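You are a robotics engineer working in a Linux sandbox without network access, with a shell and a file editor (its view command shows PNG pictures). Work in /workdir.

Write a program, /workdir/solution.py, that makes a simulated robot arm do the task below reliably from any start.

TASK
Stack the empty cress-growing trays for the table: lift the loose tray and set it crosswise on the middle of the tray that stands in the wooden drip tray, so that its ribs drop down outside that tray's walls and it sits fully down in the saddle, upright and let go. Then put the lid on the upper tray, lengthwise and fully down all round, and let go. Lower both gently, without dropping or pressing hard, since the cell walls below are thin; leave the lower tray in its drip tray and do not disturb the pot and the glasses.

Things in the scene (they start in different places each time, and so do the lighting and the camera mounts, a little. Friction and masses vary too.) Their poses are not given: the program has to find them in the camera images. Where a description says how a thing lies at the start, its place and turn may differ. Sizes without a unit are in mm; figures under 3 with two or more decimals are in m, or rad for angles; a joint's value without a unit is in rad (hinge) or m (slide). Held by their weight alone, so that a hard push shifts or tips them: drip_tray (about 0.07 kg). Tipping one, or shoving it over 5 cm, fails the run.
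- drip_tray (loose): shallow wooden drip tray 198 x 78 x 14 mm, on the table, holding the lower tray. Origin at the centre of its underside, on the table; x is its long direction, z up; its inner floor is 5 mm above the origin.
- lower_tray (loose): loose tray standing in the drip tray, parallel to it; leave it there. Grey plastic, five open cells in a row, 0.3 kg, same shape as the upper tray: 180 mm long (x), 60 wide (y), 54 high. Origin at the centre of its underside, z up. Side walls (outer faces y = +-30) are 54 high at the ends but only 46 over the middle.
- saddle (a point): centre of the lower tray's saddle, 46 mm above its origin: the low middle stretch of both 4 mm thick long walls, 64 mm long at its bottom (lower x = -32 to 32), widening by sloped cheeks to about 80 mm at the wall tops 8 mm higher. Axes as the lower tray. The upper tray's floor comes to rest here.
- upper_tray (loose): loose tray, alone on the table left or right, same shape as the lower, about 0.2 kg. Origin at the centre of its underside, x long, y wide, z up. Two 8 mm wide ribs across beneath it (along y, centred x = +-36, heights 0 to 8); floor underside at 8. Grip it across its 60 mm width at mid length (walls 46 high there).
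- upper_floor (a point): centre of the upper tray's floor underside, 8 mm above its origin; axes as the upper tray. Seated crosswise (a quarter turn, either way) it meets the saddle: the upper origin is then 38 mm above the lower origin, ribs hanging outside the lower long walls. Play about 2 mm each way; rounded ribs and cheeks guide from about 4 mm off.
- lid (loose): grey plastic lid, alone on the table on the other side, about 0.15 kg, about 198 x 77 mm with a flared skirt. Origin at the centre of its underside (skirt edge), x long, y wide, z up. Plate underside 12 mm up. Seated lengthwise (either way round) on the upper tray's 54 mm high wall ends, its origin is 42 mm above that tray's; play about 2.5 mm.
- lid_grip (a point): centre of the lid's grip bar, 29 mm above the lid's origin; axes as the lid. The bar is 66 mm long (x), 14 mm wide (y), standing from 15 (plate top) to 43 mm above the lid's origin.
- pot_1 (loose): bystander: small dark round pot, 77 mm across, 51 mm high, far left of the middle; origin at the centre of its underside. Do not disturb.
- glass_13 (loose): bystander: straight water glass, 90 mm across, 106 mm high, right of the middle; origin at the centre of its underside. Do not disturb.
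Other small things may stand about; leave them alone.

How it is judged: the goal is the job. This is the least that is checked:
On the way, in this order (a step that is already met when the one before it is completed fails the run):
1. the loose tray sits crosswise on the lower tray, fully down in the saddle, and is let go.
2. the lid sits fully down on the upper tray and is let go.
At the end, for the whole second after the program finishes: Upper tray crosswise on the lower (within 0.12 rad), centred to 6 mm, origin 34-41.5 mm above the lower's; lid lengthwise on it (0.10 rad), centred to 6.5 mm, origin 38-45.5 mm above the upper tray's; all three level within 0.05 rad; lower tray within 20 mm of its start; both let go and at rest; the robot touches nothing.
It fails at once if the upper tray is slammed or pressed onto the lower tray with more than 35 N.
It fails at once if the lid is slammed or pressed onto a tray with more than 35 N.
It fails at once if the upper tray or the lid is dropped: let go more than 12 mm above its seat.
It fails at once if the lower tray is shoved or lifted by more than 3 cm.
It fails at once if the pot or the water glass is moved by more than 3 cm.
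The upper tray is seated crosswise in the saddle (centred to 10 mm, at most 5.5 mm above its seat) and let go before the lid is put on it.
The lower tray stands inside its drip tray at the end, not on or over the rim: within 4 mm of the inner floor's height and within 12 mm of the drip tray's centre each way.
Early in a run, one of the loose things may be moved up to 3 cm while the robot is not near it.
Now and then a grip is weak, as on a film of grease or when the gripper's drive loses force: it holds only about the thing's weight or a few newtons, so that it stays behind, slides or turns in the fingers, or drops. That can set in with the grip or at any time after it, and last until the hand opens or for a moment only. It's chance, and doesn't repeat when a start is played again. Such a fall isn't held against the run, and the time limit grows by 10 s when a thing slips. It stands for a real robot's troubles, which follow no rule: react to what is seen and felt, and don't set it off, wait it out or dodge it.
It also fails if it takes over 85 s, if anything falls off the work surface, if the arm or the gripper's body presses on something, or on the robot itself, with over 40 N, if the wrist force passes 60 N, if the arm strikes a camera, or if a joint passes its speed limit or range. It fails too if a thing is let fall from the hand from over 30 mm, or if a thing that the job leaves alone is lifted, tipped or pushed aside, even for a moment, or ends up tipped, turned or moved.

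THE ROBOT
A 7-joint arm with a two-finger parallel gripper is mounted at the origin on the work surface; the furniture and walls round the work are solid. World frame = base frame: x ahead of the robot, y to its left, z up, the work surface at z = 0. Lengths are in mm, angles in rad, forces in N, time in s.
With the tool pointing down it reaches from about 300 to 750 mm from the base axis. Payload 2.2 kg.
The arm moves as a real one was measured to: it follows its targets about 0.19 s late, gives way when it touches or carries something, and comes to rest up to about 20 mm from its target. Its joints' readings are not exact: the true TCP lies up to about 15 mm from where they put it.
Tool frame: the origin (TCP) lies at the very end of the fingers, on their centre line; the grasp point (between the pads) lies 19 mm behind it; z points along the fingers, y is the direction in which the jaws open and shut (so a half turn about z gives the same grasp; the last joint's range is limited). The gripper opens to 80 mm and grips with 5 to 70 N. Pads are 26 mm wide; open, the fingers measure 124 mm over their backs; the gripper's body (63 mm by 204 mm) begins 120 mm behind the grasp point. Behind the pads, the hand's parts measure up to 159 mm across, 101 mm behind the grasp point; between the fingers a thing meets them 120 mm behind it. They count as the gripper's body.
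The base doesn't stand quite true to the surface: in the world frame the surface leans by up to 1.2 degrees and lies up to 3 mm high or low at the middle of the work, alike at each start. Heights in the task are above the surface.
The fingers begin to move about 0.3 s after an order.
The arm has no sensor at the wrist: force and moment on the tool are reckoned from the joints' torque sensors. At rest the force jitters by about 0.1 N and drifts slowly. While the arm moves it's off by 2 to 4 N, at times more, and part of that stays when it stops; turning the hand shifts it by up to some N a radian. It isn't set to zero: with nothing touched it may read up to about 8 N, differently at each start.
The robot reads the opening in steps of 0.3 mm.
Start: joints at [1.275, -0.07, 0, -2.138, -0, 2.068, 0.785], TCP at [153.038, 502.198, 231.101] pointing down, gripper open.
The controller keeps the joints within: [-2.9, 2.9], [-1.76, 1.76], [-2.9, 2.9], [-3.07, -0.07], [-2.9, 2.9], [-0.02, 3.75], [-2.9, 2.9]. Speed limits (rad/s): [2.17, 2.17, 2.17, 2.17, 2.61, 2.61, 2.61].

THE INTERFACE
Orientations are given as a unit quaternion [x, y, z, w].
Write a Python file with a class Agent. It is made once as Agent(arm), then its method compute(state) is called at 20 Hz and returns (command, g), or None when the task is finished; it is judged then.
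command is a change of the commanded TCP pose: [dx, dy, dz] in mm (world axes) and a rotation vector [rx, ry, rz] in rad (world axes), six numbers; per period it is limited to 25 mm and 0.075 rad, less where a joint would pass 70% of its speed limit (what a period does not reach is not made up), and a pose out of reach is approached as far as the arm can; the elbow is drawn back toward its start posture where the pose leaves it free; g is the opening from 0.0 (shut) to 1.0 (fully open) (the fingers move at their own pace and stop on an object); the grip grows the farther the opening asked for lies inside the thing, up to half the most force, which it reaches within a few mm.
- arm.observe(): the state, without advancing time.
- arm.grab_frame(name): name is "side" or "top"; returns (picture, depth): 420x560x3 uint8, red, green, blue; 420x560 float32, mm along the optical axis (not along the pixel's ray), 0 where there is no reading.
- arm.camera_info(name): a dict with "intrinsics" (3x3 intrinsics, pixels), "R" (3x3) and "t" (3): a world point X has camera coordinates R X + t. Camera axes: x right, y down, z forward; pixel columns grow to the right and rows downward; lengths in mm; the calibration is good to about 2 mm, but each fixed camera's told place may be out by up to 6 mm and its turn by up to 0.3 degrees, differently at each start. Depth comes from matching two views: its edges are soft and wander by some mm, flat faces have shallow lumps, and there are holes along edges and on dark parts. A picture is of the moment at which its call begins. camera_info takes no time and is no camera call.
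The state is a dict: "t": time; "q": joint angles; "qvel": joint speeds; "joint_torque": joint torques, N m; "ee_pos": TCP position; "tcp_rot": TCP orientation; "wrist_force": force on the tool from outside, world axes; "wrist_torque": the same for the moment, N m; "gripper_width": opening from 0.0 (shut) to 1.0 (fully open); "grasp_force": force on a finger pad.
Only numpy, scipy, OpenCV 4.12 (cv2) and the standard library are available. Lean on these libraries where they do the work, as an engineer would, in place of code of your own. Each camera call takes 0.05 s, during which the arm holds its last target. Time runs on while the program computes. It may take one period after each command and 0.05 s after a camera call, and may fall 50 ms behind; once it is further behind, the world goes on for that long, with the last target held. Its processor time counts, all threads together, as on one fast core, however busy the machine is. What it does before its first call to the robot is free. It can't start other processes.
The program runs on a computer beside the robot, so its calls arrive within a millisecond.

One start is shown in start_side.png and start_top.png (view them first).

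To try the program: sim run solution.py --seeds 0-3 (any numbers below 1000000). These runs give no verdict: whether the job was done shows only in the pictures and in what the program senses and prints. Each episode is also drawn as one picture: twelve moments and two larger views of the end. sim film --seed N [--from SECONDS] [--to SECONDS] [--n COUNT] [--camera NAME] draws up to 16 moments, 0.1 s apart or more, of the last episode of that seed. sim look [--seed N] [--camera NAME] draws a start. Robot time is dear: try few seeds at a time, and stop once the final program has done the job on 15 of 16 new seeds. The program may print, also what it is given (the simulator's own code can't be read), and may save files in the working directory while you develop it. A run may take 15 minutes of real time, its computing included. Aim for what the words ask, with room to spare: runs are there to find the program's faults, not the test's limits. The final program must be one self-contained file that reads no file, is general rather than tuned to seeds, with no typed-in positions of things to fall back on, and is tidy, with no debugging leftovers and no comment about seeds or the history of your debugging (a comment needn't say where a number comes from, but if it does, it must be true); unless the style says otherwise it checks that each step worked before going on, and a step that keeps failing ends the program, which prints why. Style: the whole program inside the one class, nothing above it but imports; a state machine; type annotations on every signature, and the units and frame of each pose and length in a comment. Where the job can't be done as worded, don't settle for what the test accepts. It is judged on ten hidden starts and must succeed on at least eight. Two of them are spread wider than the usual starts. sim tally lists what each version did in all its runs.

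View /workdir/start_side.png

View /workdir/start_top.png

```bash
cd /workdir; ls -la; sim --help; sim run --help; sim look --help; sim film --help; nproc; python3 -c "import numpy, scipy, cv2; print(numpy.__version__, scipy.__version__, cv2.__version__)"; python3 -c "import matplotlib"
```

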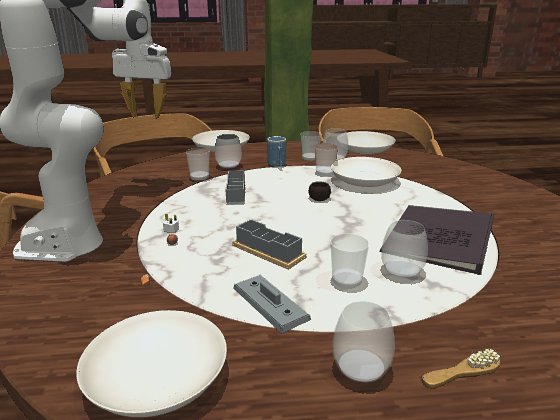

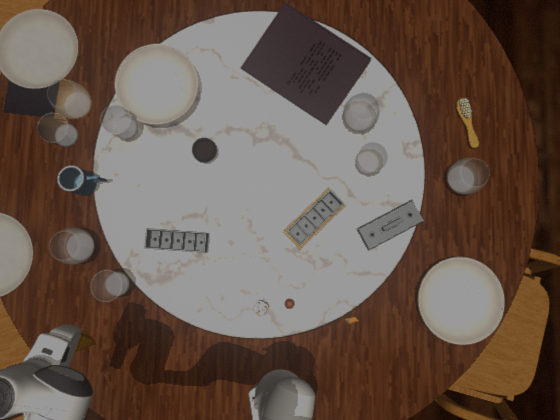

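```text
total 644
drwxr-xr-x  3 agent agent   4096 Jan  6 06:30 .
drwxr-xr-x 23 root  root    4096 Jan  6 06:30 ..
drwxr-xr-x  2 agent agent   4096 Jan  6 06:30 pics
-rw-r--r--  1 agent agent 324815 Jan  1  1970 start_side.png
-rw-r--r--  1 agent agent 318414 Jan  1  1970 start_top.png
usage: sim [-h] {run,look,film,tally} ...

positional arguments:
  {run,look,film,tally}

options:
  -h, --help            show this help message and exit
usage: sim run [-h] [--seeds SEEDS] [--film] program

positional arguments:
  program

options:
  -h, --help     show this help message and exit
  --seeds SEEDS
  --film
usage: sim look [-h] [--seed SEED] [--camera CAMERA]

options:
  -h, --help       show this help message and exit
  --seed SEED
  --camera CAMERA
usage: sim film [-h] [--seed SEED] [--from START] [--to STOP] [--n N]
                [--camera CAMERA]

options:
  -h, --help       show this help message and exit
  --seed SEED
  --from START
  --to STOP
  --n N
  --camera CAMERA
4
2.3.5 1.16.1 4.12.0
Traceback (most recent call last):
  File "<string>", line 1, in <module>
    import matplotlib
ModuleNotFoundError: No module named 'matplotlib'
```

```bash
cd /workdir; mkdir -p dev data; cat > dev/cap.py <<'E'
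import numpy as np, pickle, time, os
class Agent:
    def __init__(self, arm):
        self.arm=arm
    def compute(self, s):
        d={'s':s}
        for n in ('top','side'):
            d[n]=[self.arm.grab_frame(n) for i in range(4)]
            d[n+'_info']=self.arm.camera_info(n)
        k=len([f for f in os.listdir('/workdir/data') if f.startswith('cap')])
        pickle.dump(d,open('/workdir/data/cap%d.pkl'%k,'wb'))
        print(s, d['top_info'], d['side_info'])
        return None
E
sim run dev/cap.py --seeds 0-3; ls data pics
```

```text
seed 0: ran (1.7 s)
  peaks (forces smoothed over 0.04 s; joint_speed as a share of its limit): {'wrist_N': 0.04, 'joint_speed': 0.0}
  printed:
    {'t': 0.0, 'q': array([ 1.27499773e+00, -6.55519441e-02,  4.14592863e-06, -2.13787495e+00,
           -2.58646667e-07,  2.06766985e+00,  7.85004149e-01]), 'qvel': array([-0.00053421, -0.00051351, -0.00034233, -0.00049758,  0.00031394,
            0.00064864,  0.00011115]), 'joint_torque': array([  0.85628468, -30.36643943,   0.80048457,  24.03590755,
             0.94035701,   2.05258182,  -0.10915815]), 'ee_pos': array([152.90415256, 501.76198881, 228.74579669]), 'tcp_rot': array([ 0.80358471,  0.59518586, -0.00186945,  0.00138496]), 'wrist_force': array([ 2.18472279,  2.77514072, -4.5575291 ]), 'wrist_torque': array([ 0.35861585, -0.57674825, -0.18209696]), 'grasp_force': 0.0, 'gripper_width': 0.9987577639751553} {'intrinsics': array([[484.63832591,   0.        , 285.31248939],
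           [  0.        , 484.63832591, 207.41096352],
           [  0.        ,   0.        ,   1.        ]]), 'R': array([[ 0.00268533, -0.99989672,  0.01411862],
           [-0.9958927 , -0.00395181, -0.09045498],
           [ 0.09050144, -0.01381773, -0.99580046]]), 't': array([  18.12483135,  563.00459193, 1432.82474244])} {'intrinsics': array([[470.97966293,   0.        , 276.47675578],
           [  0.        , 470.97966293, 206.59085695],
           [  0.        ,   0.        ,   1.        ]]), 'R': array([[ 0.99485154, -0.09901002, -0.02161989],
           [-0.06139394, -0.41907884, -0.90587179],
           [ 0.08062995,  0.90253528, -0.42299985]]), 't': array([-537.30912868,   92.31827449, 1296.83797327])}
seed 1: ran (1.7 s)
  peaks (forces smoothed over 0.04 s; joint_speed as a share of its limit): {'wrist_N': 0.04, 'joint_speed': 0.0}
  printed:
    {'t': 0.0, 'q': array([ 1.27500032e+00, -6.55495679e-02,  5.30045188e-07, -2.13787753e+00,
            4.73786143e-07,  2.06767671e+00,  7.84999024e-01]), 'qvel': array([-0.0004328 , -0.00025596,  0.00098079,  0.00010237,  0.000401  ,
            0.00012224,  0.00030983]), 'joint_torque': array([  0.74923264, -28.59159823,   0.7324298 ,  24.71540206,
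             0.5768061 ,   3.20669869,  -0.09855763]), 'ee_pos': array([152.90470865, 501.7626557 , 228.7439491 ]), 'tcp_rot': array([ 0.80358359,  0.59518737, -0.00186896,  0.00138403]), 'wrist_force': array([ 0.01987744, -3.66084135, -1.20261213]), 'wrist_torque': array([-0.17739047,  0.03848775, -0.16184711]), 'grasp_force': 0.0, 'gripper_width': 0.9987577639751553} {'intrinsics': array([[484.63832591,   0.        , 285.31248939],
           [  0.        , 484.63832591, 207.41096352],
           [  0.        ,   0.        ,   1.        ]]), 'R': array([[-0.0192574 , -0.99966968,  0.01702005],
           [-0.99751747,  0.01805709, -0.06806494],
           [ 0.06773512, -0.01828855, -0.9975357 ]]), 't': array([  12.61284103,  529.40735935, 1440.8602828 ])} {'intrinsics': array([[470.97966293,   0.        , 276.47675578],
           [  0.        , 470.97966293, 206.59085695],
           [  0.        ,   0.        ,   1.        ]]), 'R': array([[ 0.99658236, -0.08187941, -0.01092562],
           [-0.04681598, -0.45087448, -0.89135878],
           [ 0.06805785,  0.88882392, -0.45316682]]), 't': array([-541.27934582,   63.08748367, 1309.36614117])}
seed 2: ran (1.7 s)
  peaks (forces smoothed over 0.04 s; joint_speed as a share of its limit): {'wrist_N': 0.04, 'joint_speed': 0.0}
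  printed:
    {'t': 0.0, 'q': array([ 1.27500381e+00, -6.55494792e-02,  2.19762622e-06, -2.13787520e+00,
           -2.34711294e-06,  2.06767879e+00,  7.85000752e-01]), 'qvel': array([ 5.91602615e-04,  2.07390092e-05,  6.47621583e-04, -1.00315971e-03,
            3.15384708e-04, -2.31618904e-04,  9.54594587e-05]), 'joint_torque': array([ 4.97641136e-02, -3.02392096e+01,  5.14712321e-03,  2.51781743e+01,
            2.74236246e-01,  2.90349951e+00, -1.03447866e-02]), 'ee_pos': array([152.90323779, 501.76481343, 228.74516538]), 'tcp_rot': array([ 0.80358217,  0.59518929, -0.00186644,  0.00138379]), 'wrist_force': array([-0.17607622, -0.56031814, -4.18132523]), 'wrist_torque': array([ 0.14281542,  0.30187528, -0.04996999]), 'grasp_force': 0.0, 'gripper_width': 0.9987577639751553} {'intrinsics': array([[484.63832591,   0.        , 285.31248939],
           [  0.        , 484.63832591, 207.41096352],
           [  0.        ,   0.        ,   1.        ]]), 'R': array([[-0.0293539 , -0.99954376,  0.00711533],
           [-0.99569633,  0.02861342, -0.08814814],
           [ 0.08790433, -0.0096722 , -0.99608196]]), 't': array([  23.78199601,  547.0401341 , 1459.78246206])} {'intrinsics': array([[470.97966293,   0.        , 276.47675578],
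           [  0.        , 470.97966293, 206.59085695],
           [  0.        ,   0.        ,   1.        ]]), 'R': array([[ 0.99580012, -0.09017836, -0.01581074],
           [-0.05217167, -0.41701675, -0.90740022],
           [ 0.07523452,  0.90441412, -0.41997008]]), 't': array([-553.1573694 ,  109.50510492, 1305.3394978 ])}
seed 3: ran (1.7 s)
  peaks (forces smoothed over 0.04 s; joint_speed as a share of its limit): {'wrist_N': 0.04, 'joint_speed': 0.0}
  printed:
    {'t': 0.0, 'q': array([ 1.27500130e+00, -6.55499457e-02, -3.92042293e-07, -2.13787549e+00,
            3.96341353e-06,  2.06767534e+00,  7.85001570e-01]), 'qvel': array([ 2.29604441e-04,  1.57609767e-04,  9.51607730e-05, -8.41690747e-04,
           -2.06030282e-05, -8.26132951e-04,  5.02153936e-06]), 'joint_torque': array([  0.79638313, -27.34818643,   0.71580978,  22.07506054,
             0.71246697,   2.16549419,   0.02895758]), 'ee_pos': array([152.9040388 , 501.76336268, 228.74497543]), 'tcp_rot': array([ 0.80358483,  0.5951857 , -0.00186946,  0.00138247]), 'wrist_force': array([1.61853799, 0.66774044, 1.46810761]), 'wrist_torque': array([ 0.09089113, -0.13796353, -0.05447218]), 'grasp_force': 0.0, 'gripper_width': 0.9987577639751553} {'intrinsics': array([[484.63832591,   0.        , 285.31248939],
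           [  0.        , 484.63832591, 207.41096352],
           [  0.        ,   0.        ,   1.        ]]), 'R': array([[-0.01248429, -0.99987735,  0.00945668],
           [-0.99712017,  0.01174125, -0.07492338],
           [ 0.07480316, -0.01036482, -0.99714445]]), 't': array([  12.98550042,  542.96468548, 1460.62264937])} {'intrinsics': array([[470.97966293,   0.        , 276.47675578],
           [  0.        , 470.97966293, 206.59085695],
           [  0.        ,   0.        ,   1.        ]]), 'R': array([[ 0.99582066, -0.08765483,  0.02564833],
           [-0.01537795, -0.43774729, -0.89896654],
           [ 0.09002625,  0.89481503, -0.43726574]]), 't': array([-553.84110319,   58.33952394, 1301.13322073])}
4 run
data:
cap0.pkl
cap1.pkl
cap2.pkl
cap3.pkl

pics:
```

```bash
cd /workdir; cat > dev/v.py <<'E'
import numpy as np, pickle, cv2
def cloud(depth,info):
    K,R,t=info['intrinsics'],info['R'],info['t']
    v,u=np.mgrid[:420,:560]
    P=np.stack([(u-K[0,2])/K[0,0]*depth,(v-K[1,2])/K[1,1]*depth,depth],-1)
    return (P-t)@R
if __name__=='__main__':
  for n in ('top','side'):
    rows=[]
    for k in range(4):
        d=pickle.load(open(f'data/cap{k}.pkl','rb'))
        im,dep=d[n][0]; W=cloud(dep,d[n+'_info'])
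        h=cv2.applyColorMap(np.clip((W[...,2]+15)/90*255,0,255).astype(np.uint8),cv2.COLORMAP_TURBO); h[dep==0]=0
        sl=np.s_[90:350,110:470] 
        rows.append(np.hstack([im[...,::-1][sl],h[sl]]))
        D=np.array([f[1] for f in d[n]]); m=(D>0).all(0)
        print(n,k,'temporal sd',np.median(D.std(0)[m]), np.array([f[0] for f in d[n]]).astype(float).std(0).mean())
    cv2.imwrite(f'pics/{n}.png',cv2.resize(np.vstack(rows),None,fx=1.8,fy=1.8,interpolation=cv2.INTER_NEAREST))
E
python3 dev/v.py
```

View /workdir/pics/top.png

View /workdir/pics/side.png

```text
top 0 temporal sd 2.7233572 0.7742459972690645
top 1 temporal sd 2.78627 0.7937946851886082
top 2 temporal sd 2.7361248 0.8131131729268912
top 3 temporal sd 2.8171082 0.781174452257292
side 0 temporal sd 2.0551343 0.5432323325465503
side 1 temporal sd 2.0915937 0.5598063567856626
side 2 temporal sd 2.0457685 0.5273871131379362
side 3 temporal sd 2.1303163 0.5547675343109886
```

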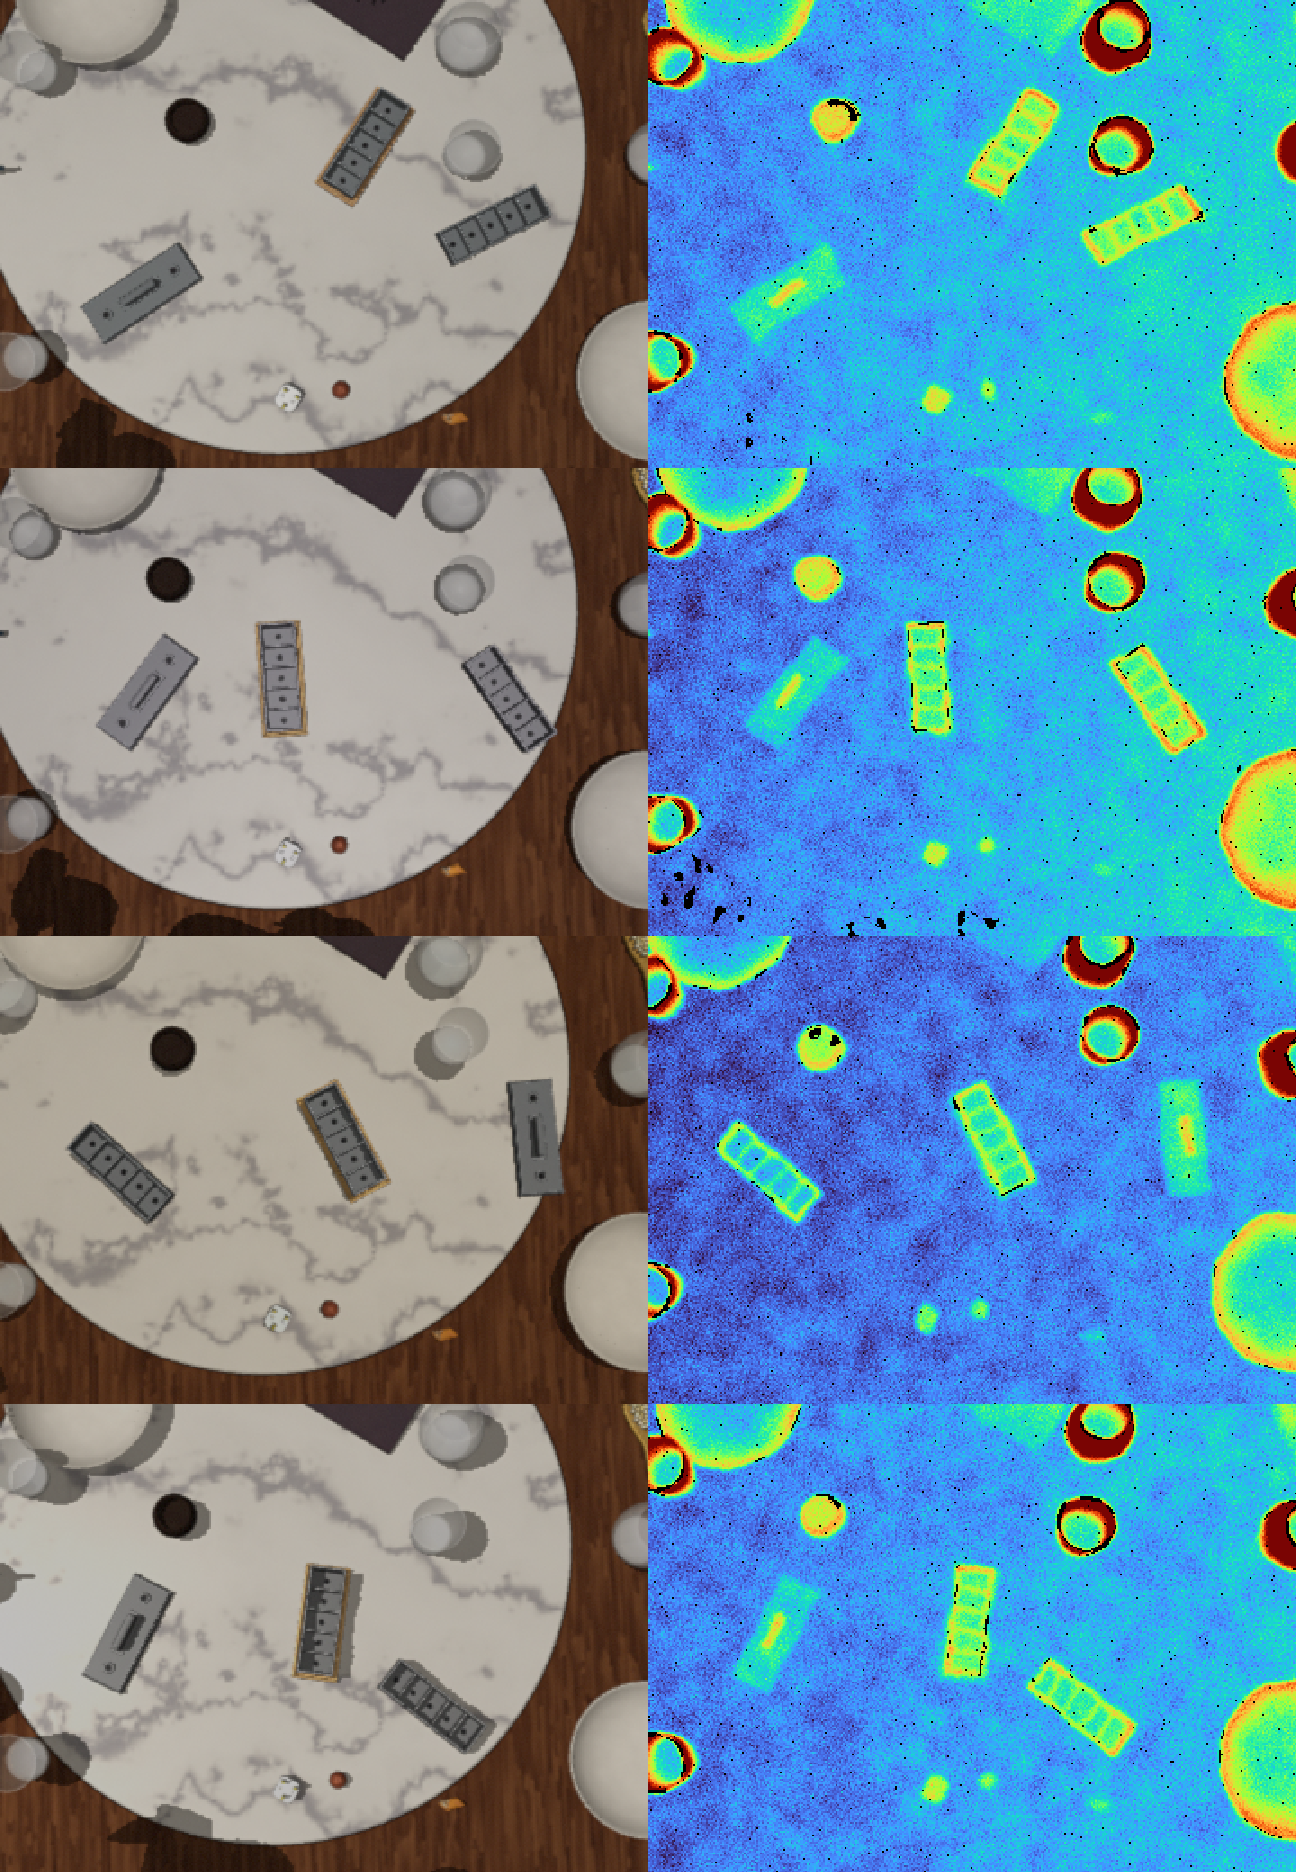

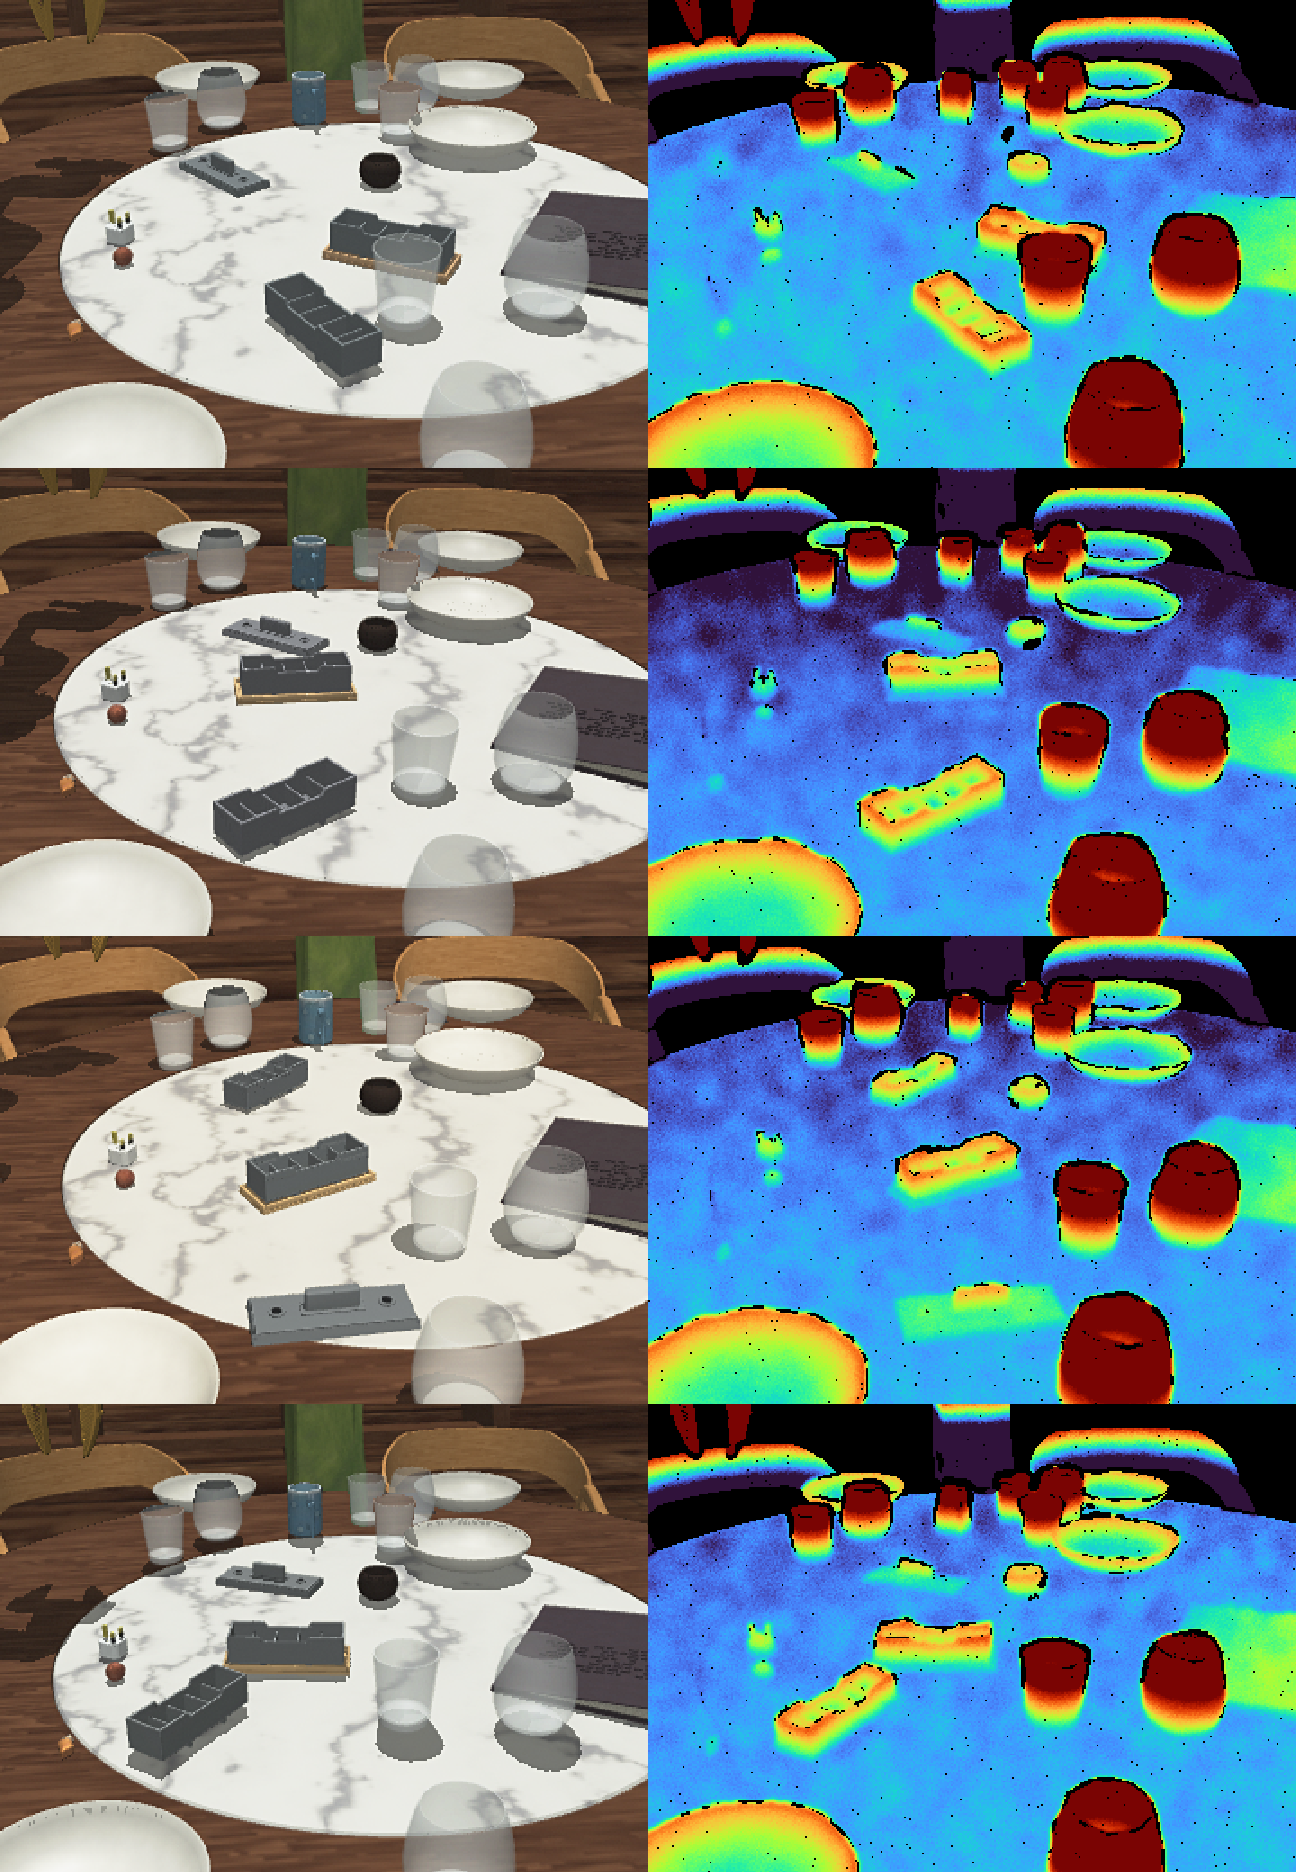

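```bash
cd /workdir; cat > dev/z.py <<'E'
import numpy as np, pickle, cv2
from v import cloud
def crop(d,n,x,y,w=50,h=42,f=6):
    im=np.mean([a[0] for a in d[n]],0).astype(np.uint8)[...,::-1]
    D=np.array([a[1] for a in d[n]]); dep=D.sum(0)/np.maximum((D>0).sum(0),1)
    W=cloud(dep,d[n+'_info']); hh=cv2.applyColorMap(np.clip((W[...,2]+15)/90*255,0,255).astype(np.uint8),cv2.COLORMAP_TURBO)
    sl=np.s_[y-h:y+h,x-w:x+w]
    im=(255*(im/255.)**0.7).astype(np.uint8)
    return cv2.resize(np.vstack([im[sl],hh[sl]]),None,fx=f,fy=f,interpolation=cv2.INTER_NEAREST)
d=pickle.load(open('data/cap2.pkl','rb'))
a=np.hstack([crop(d,'top',300,204),crop(d,'top',178,222),crop(d,'top',407,202)])
b=np.hstack([crop(d,'side',281,222),crop(d,'side',295,298),crop(d,'side',145,85)])
cv2.imwrite('pics/a.png',a);cv2.imwrite('pics/b.png',b)
E
python3 dev/z.py
```

View /workdir/pics/a.png

View /workdir/pics/b.png

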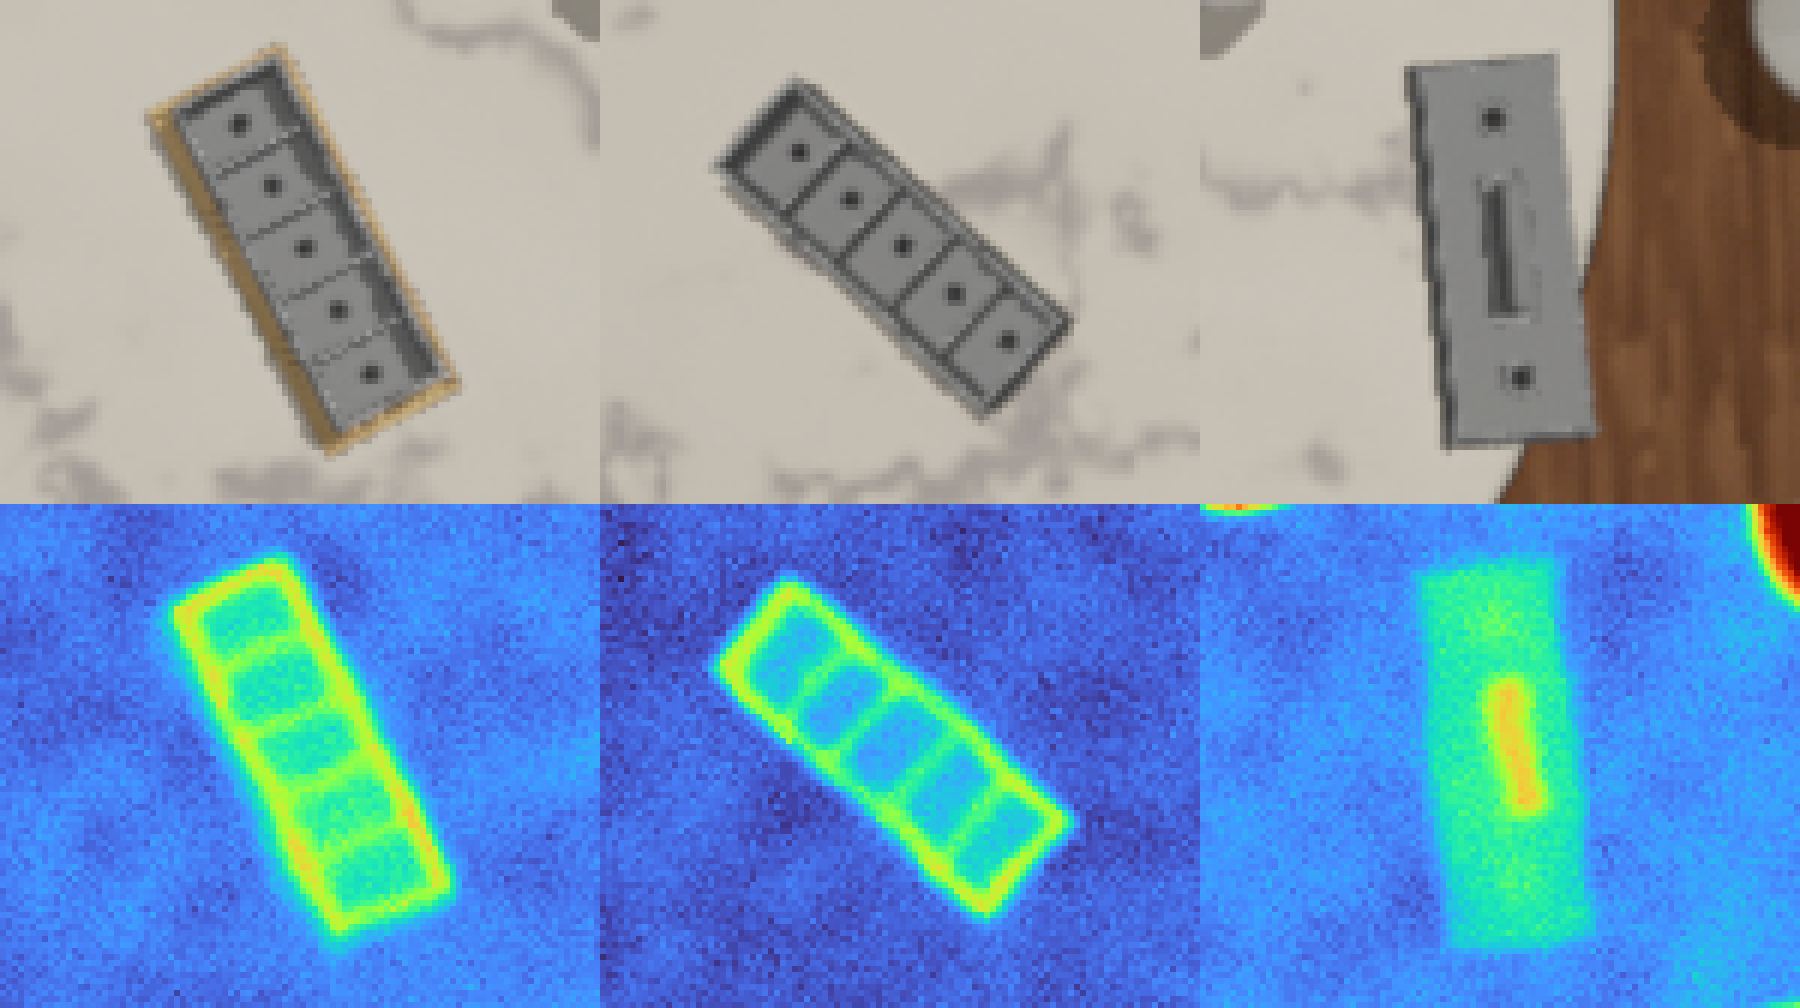

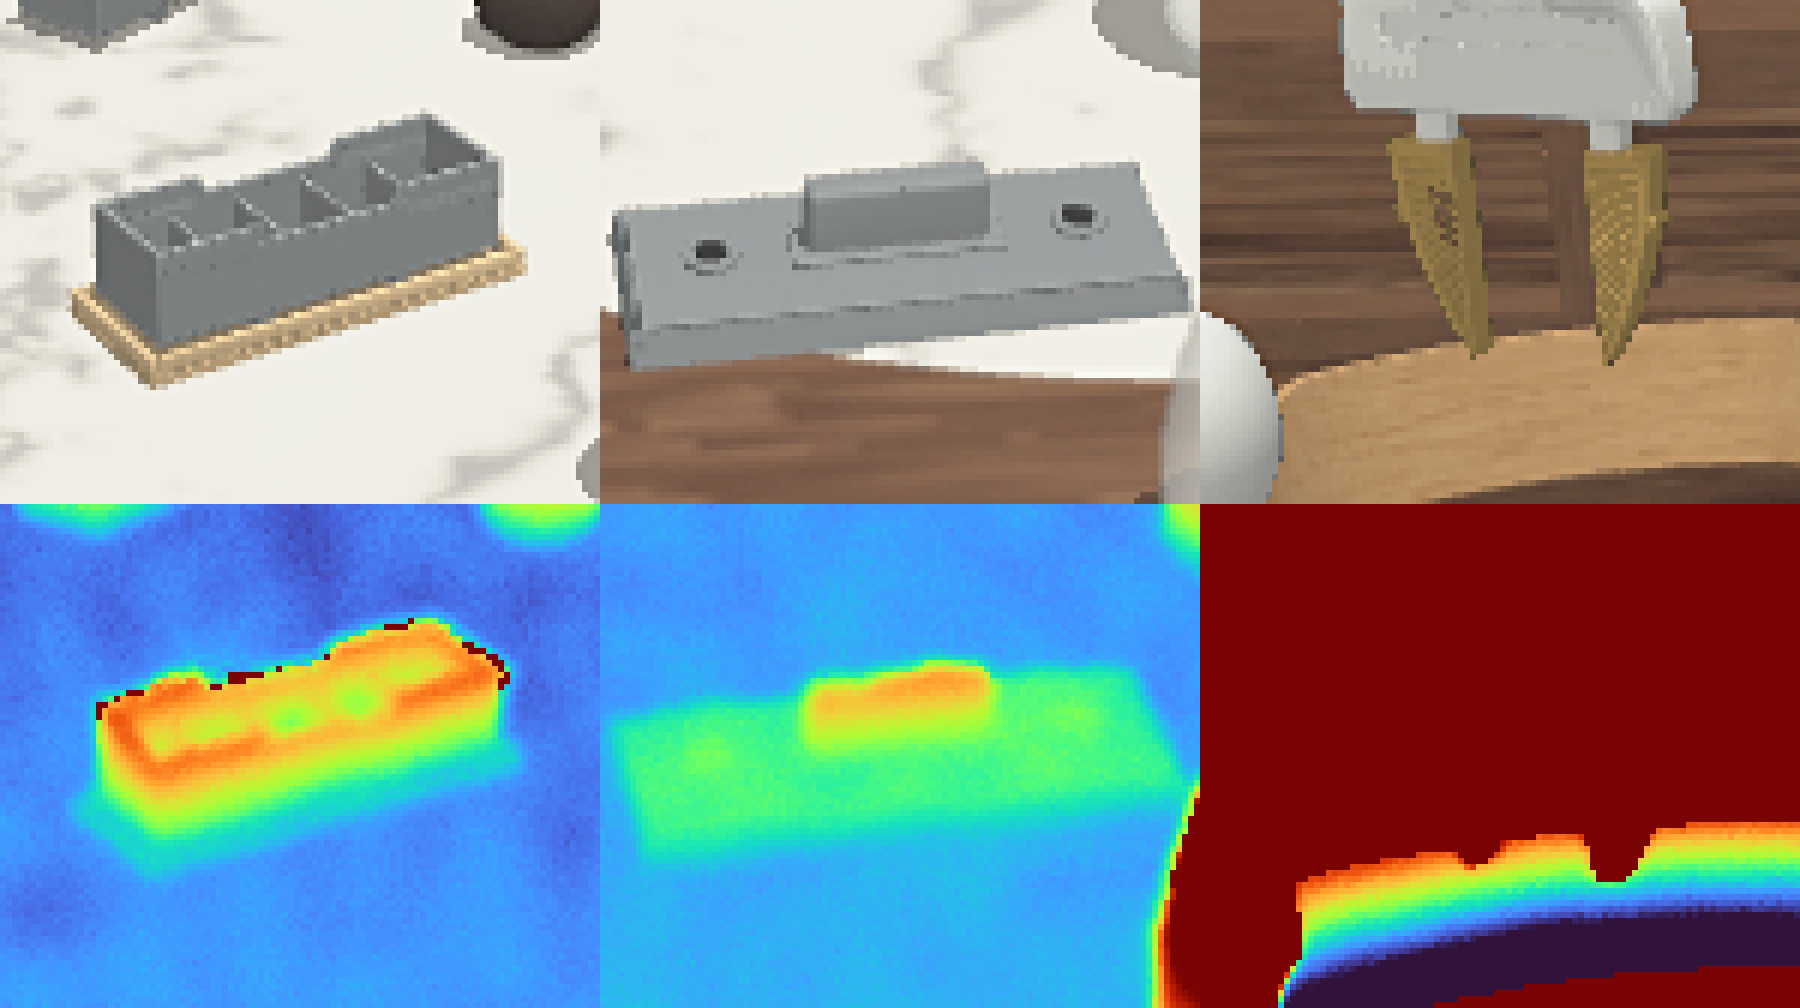

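```bash
cd /workdir; cat > dev/det.py <<'E'
import numpy as np, pickle, cv2, time
from scipy import ndimage
from scipy.optimize import least_squares
def cloud(depth,info):
    K,R,t=info['intrinsics'],info['R'],info['t']
    v,u=np.mgrid[:420,:560]
    P=np.stack([(u-K[0,2])/K[0,0]*depth,(v-K[1,2])/K[1,1]*depth,depth],-1)
    return (P-t)@R
def avg(fr):
    D=np.array([a[1] for a in fr]); return np.mean([a[0] for a in fr],0).astype(np.float32), D.sum(0)/np.maximum((D>0).sum(0),1)
def plane(W,dep):
    P=W[::3,::3][dep[::3,::3]>0]; P=P[(np.hypot(P[:,0]-520,P[:,1])<420)&(abs(P[:,2])<35)]
    A=np.c_[P[:,:2],np.ones(len(P))]; k=np.ones(len(P),bool)
    for tol in (15,10,7,6,6):
        c=np.linalg.lstsq(A[k],P[k,2],rcond=None)[0]; k=abs(A@c-P[:,2])<tol
    return c
def proj(P,info):
    c=(P@info['R'].T+info['t'])@info['intrinsics'].T
    return c[...,:2]/c[...,2:]
G=3.;X0,Y0=150,-560
def ortho(H,c,info,h):
    gx,gy=np.meshgrid(X0+G*np.arange(240),Y0+G*np.arange(374))
    uv=proj(np.stack([gx,gy,c[0]*gx+c[1]*gy+c[2]+h],-1),info).astype(np.float32)
    return cv2.remap(H.astype(np.float32),uv[...,0],uv[...,1],cv2.INTER_LINEAR)
def templ(kind,a):
    x,y=np.meshgrid(G*np.arange(-40,41),G*np.arange(-40,41))
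    u=abs(x*np.cos(a)+y*np.sin(a));v=abs(-x*np.sin(a)+y*np.cos(a))
    if kind=='tray': T=np.where((u<91)&(v<31),np.where((u>82)|(v>22),45,30),0)
    else: T=np.where((u<98)&(v<38),np.where((u<33)&(v<7),43,16),0)
    return cv2.GaussianBlur(T.astype(np.float32),(0,0),1),((u<112)&(v<50)).astype(np.float32)
def find(O,kind,n):
    best=None
    for a in np.arange(0,np.pi,np.pi/30):
        T,M=templ(kind,a)
        e=(cv2.filter2D(O*O,-1,M)-2*cv2.filter2D(O,-1,T*M)+(T*T*M).sum())/(T*T*M).sum()
        if best is None: best=e;A=np.zeros_like(e)
        else: A[e<best]=a;best=np.minimum(best,e)
    out=[]
    for i in range(n):
        j,k=np.unravel_index(best.argmin(),best.shape); out.append((X0+G*k,Y0+G*j,A[j,k],best[j,k]))
        cv2.circle(best,(int(k),int(j)),25,9,-1)
    return np.array(out)
def scene(fr,info):
    im,dep=avg(fr);W=cloud(dep,info);c=plane(W,dep)
    H=W[...,2]-W[...,0]*c[0]-W[...,1]*c[1]-c[2]
    H=cv2.inpaint(np.where(dep>0,np.clip(H+10,0,80),0).astype(np.uint8),(dep==0).astype(np.uint8),1,cv2.INPAINT_NS)-10.
    return c,find(ortho(H,c,info,40),'tray',3),find(ortho(H,c,info,15),'lid',2)
if __name__=='__main__':
  np.set_printoptions(precision=3,suppress=True)
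  for k in range(4):
    d=pickle.load(open(f'data/cap{k}.pkl','rb'));t=time.time()
    c,a,b=scene(d['top'],d['top_info']);print(c*[1e3,1e3,1],c@[500,0,1],time.time()-t);print(a);print(b)
    im,dep=avg(d['side']);c=plane(cloud(dep,d['side_info']),dep);print('side',c*[1e3,1e3,1],c@[500,0,1], -d['side_info']['R'].T@d['side_info']['t'],-d['top_info']['R'].T@d['top_info']['t'])
E
python3 dev/det.py
```

```text
[ -1.372 -12.119   6.924] 6.237882019916089 2.8777241706848145
[[ 678.     -62.       2.513    0.165]
 [ 543.    -272.       1.99     0.221]
 [ 426.     307.       2.199    0.319]]
[[ 429.     313.       2.199    0.053]
 [ 546.    -278.       1.99     0.319]]
side [-4.762 -8.275  6.819] 4.438166434931671 [  435.647 -1184.952   620.574] [ 430.971   40.146 1477.478]
[ -3.388 -16.37    6.264] 4.570196589646597 2.9041483402252197
[[ 549.      67.       0.105    0.144]
 [ 507.    -314.       0.524    0.246]
 [ 195.    -560.       1.571    0.319]]
[[528.    301.      2.513   0.114]
 [549.     67.      0.105   0.353]]
side [ -1.588 -17.17   -2.816] -3.609587116336917 [  435.287 -1187.282   635.591] [ 432.304   21.748 1497.01 ]
[ -1.34  -10.055  -1.196] -1.8654008404376492 2.763054847717285
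[[ 543.     -44.       0.419    0.155]
 [ 498.     328.       0.838    0.166]
 [ 540.    -359.       0.105    0.299]]
[[ 543.    -368.       0.105    0.085]
 [ 498.     334.       0.838    0.402]]
side [ -3.291 -13.248   1.846] 0.20034663831365918 [  453.27  -1179.671   643.681] [ 430.739   29.4   1473.129]
[  0.099 -10.399   3.377] 3.4261902082124935 2.730372667312622
[[ 540.       1.       2.932    0.155]
 [ 390.    -182.       0.838    0.235]
 [ 195.    -560.       1.571    0.318]]
[[ 528.     334.       2.618    0.073]
 [ 390.    -185.       0.838    0.315]]
side [ 3.391 -6.942  1.465] 3.1604075281550474 [  458.341 -1184.785   638.823] [ 417.063   22.238 1502.114]
```

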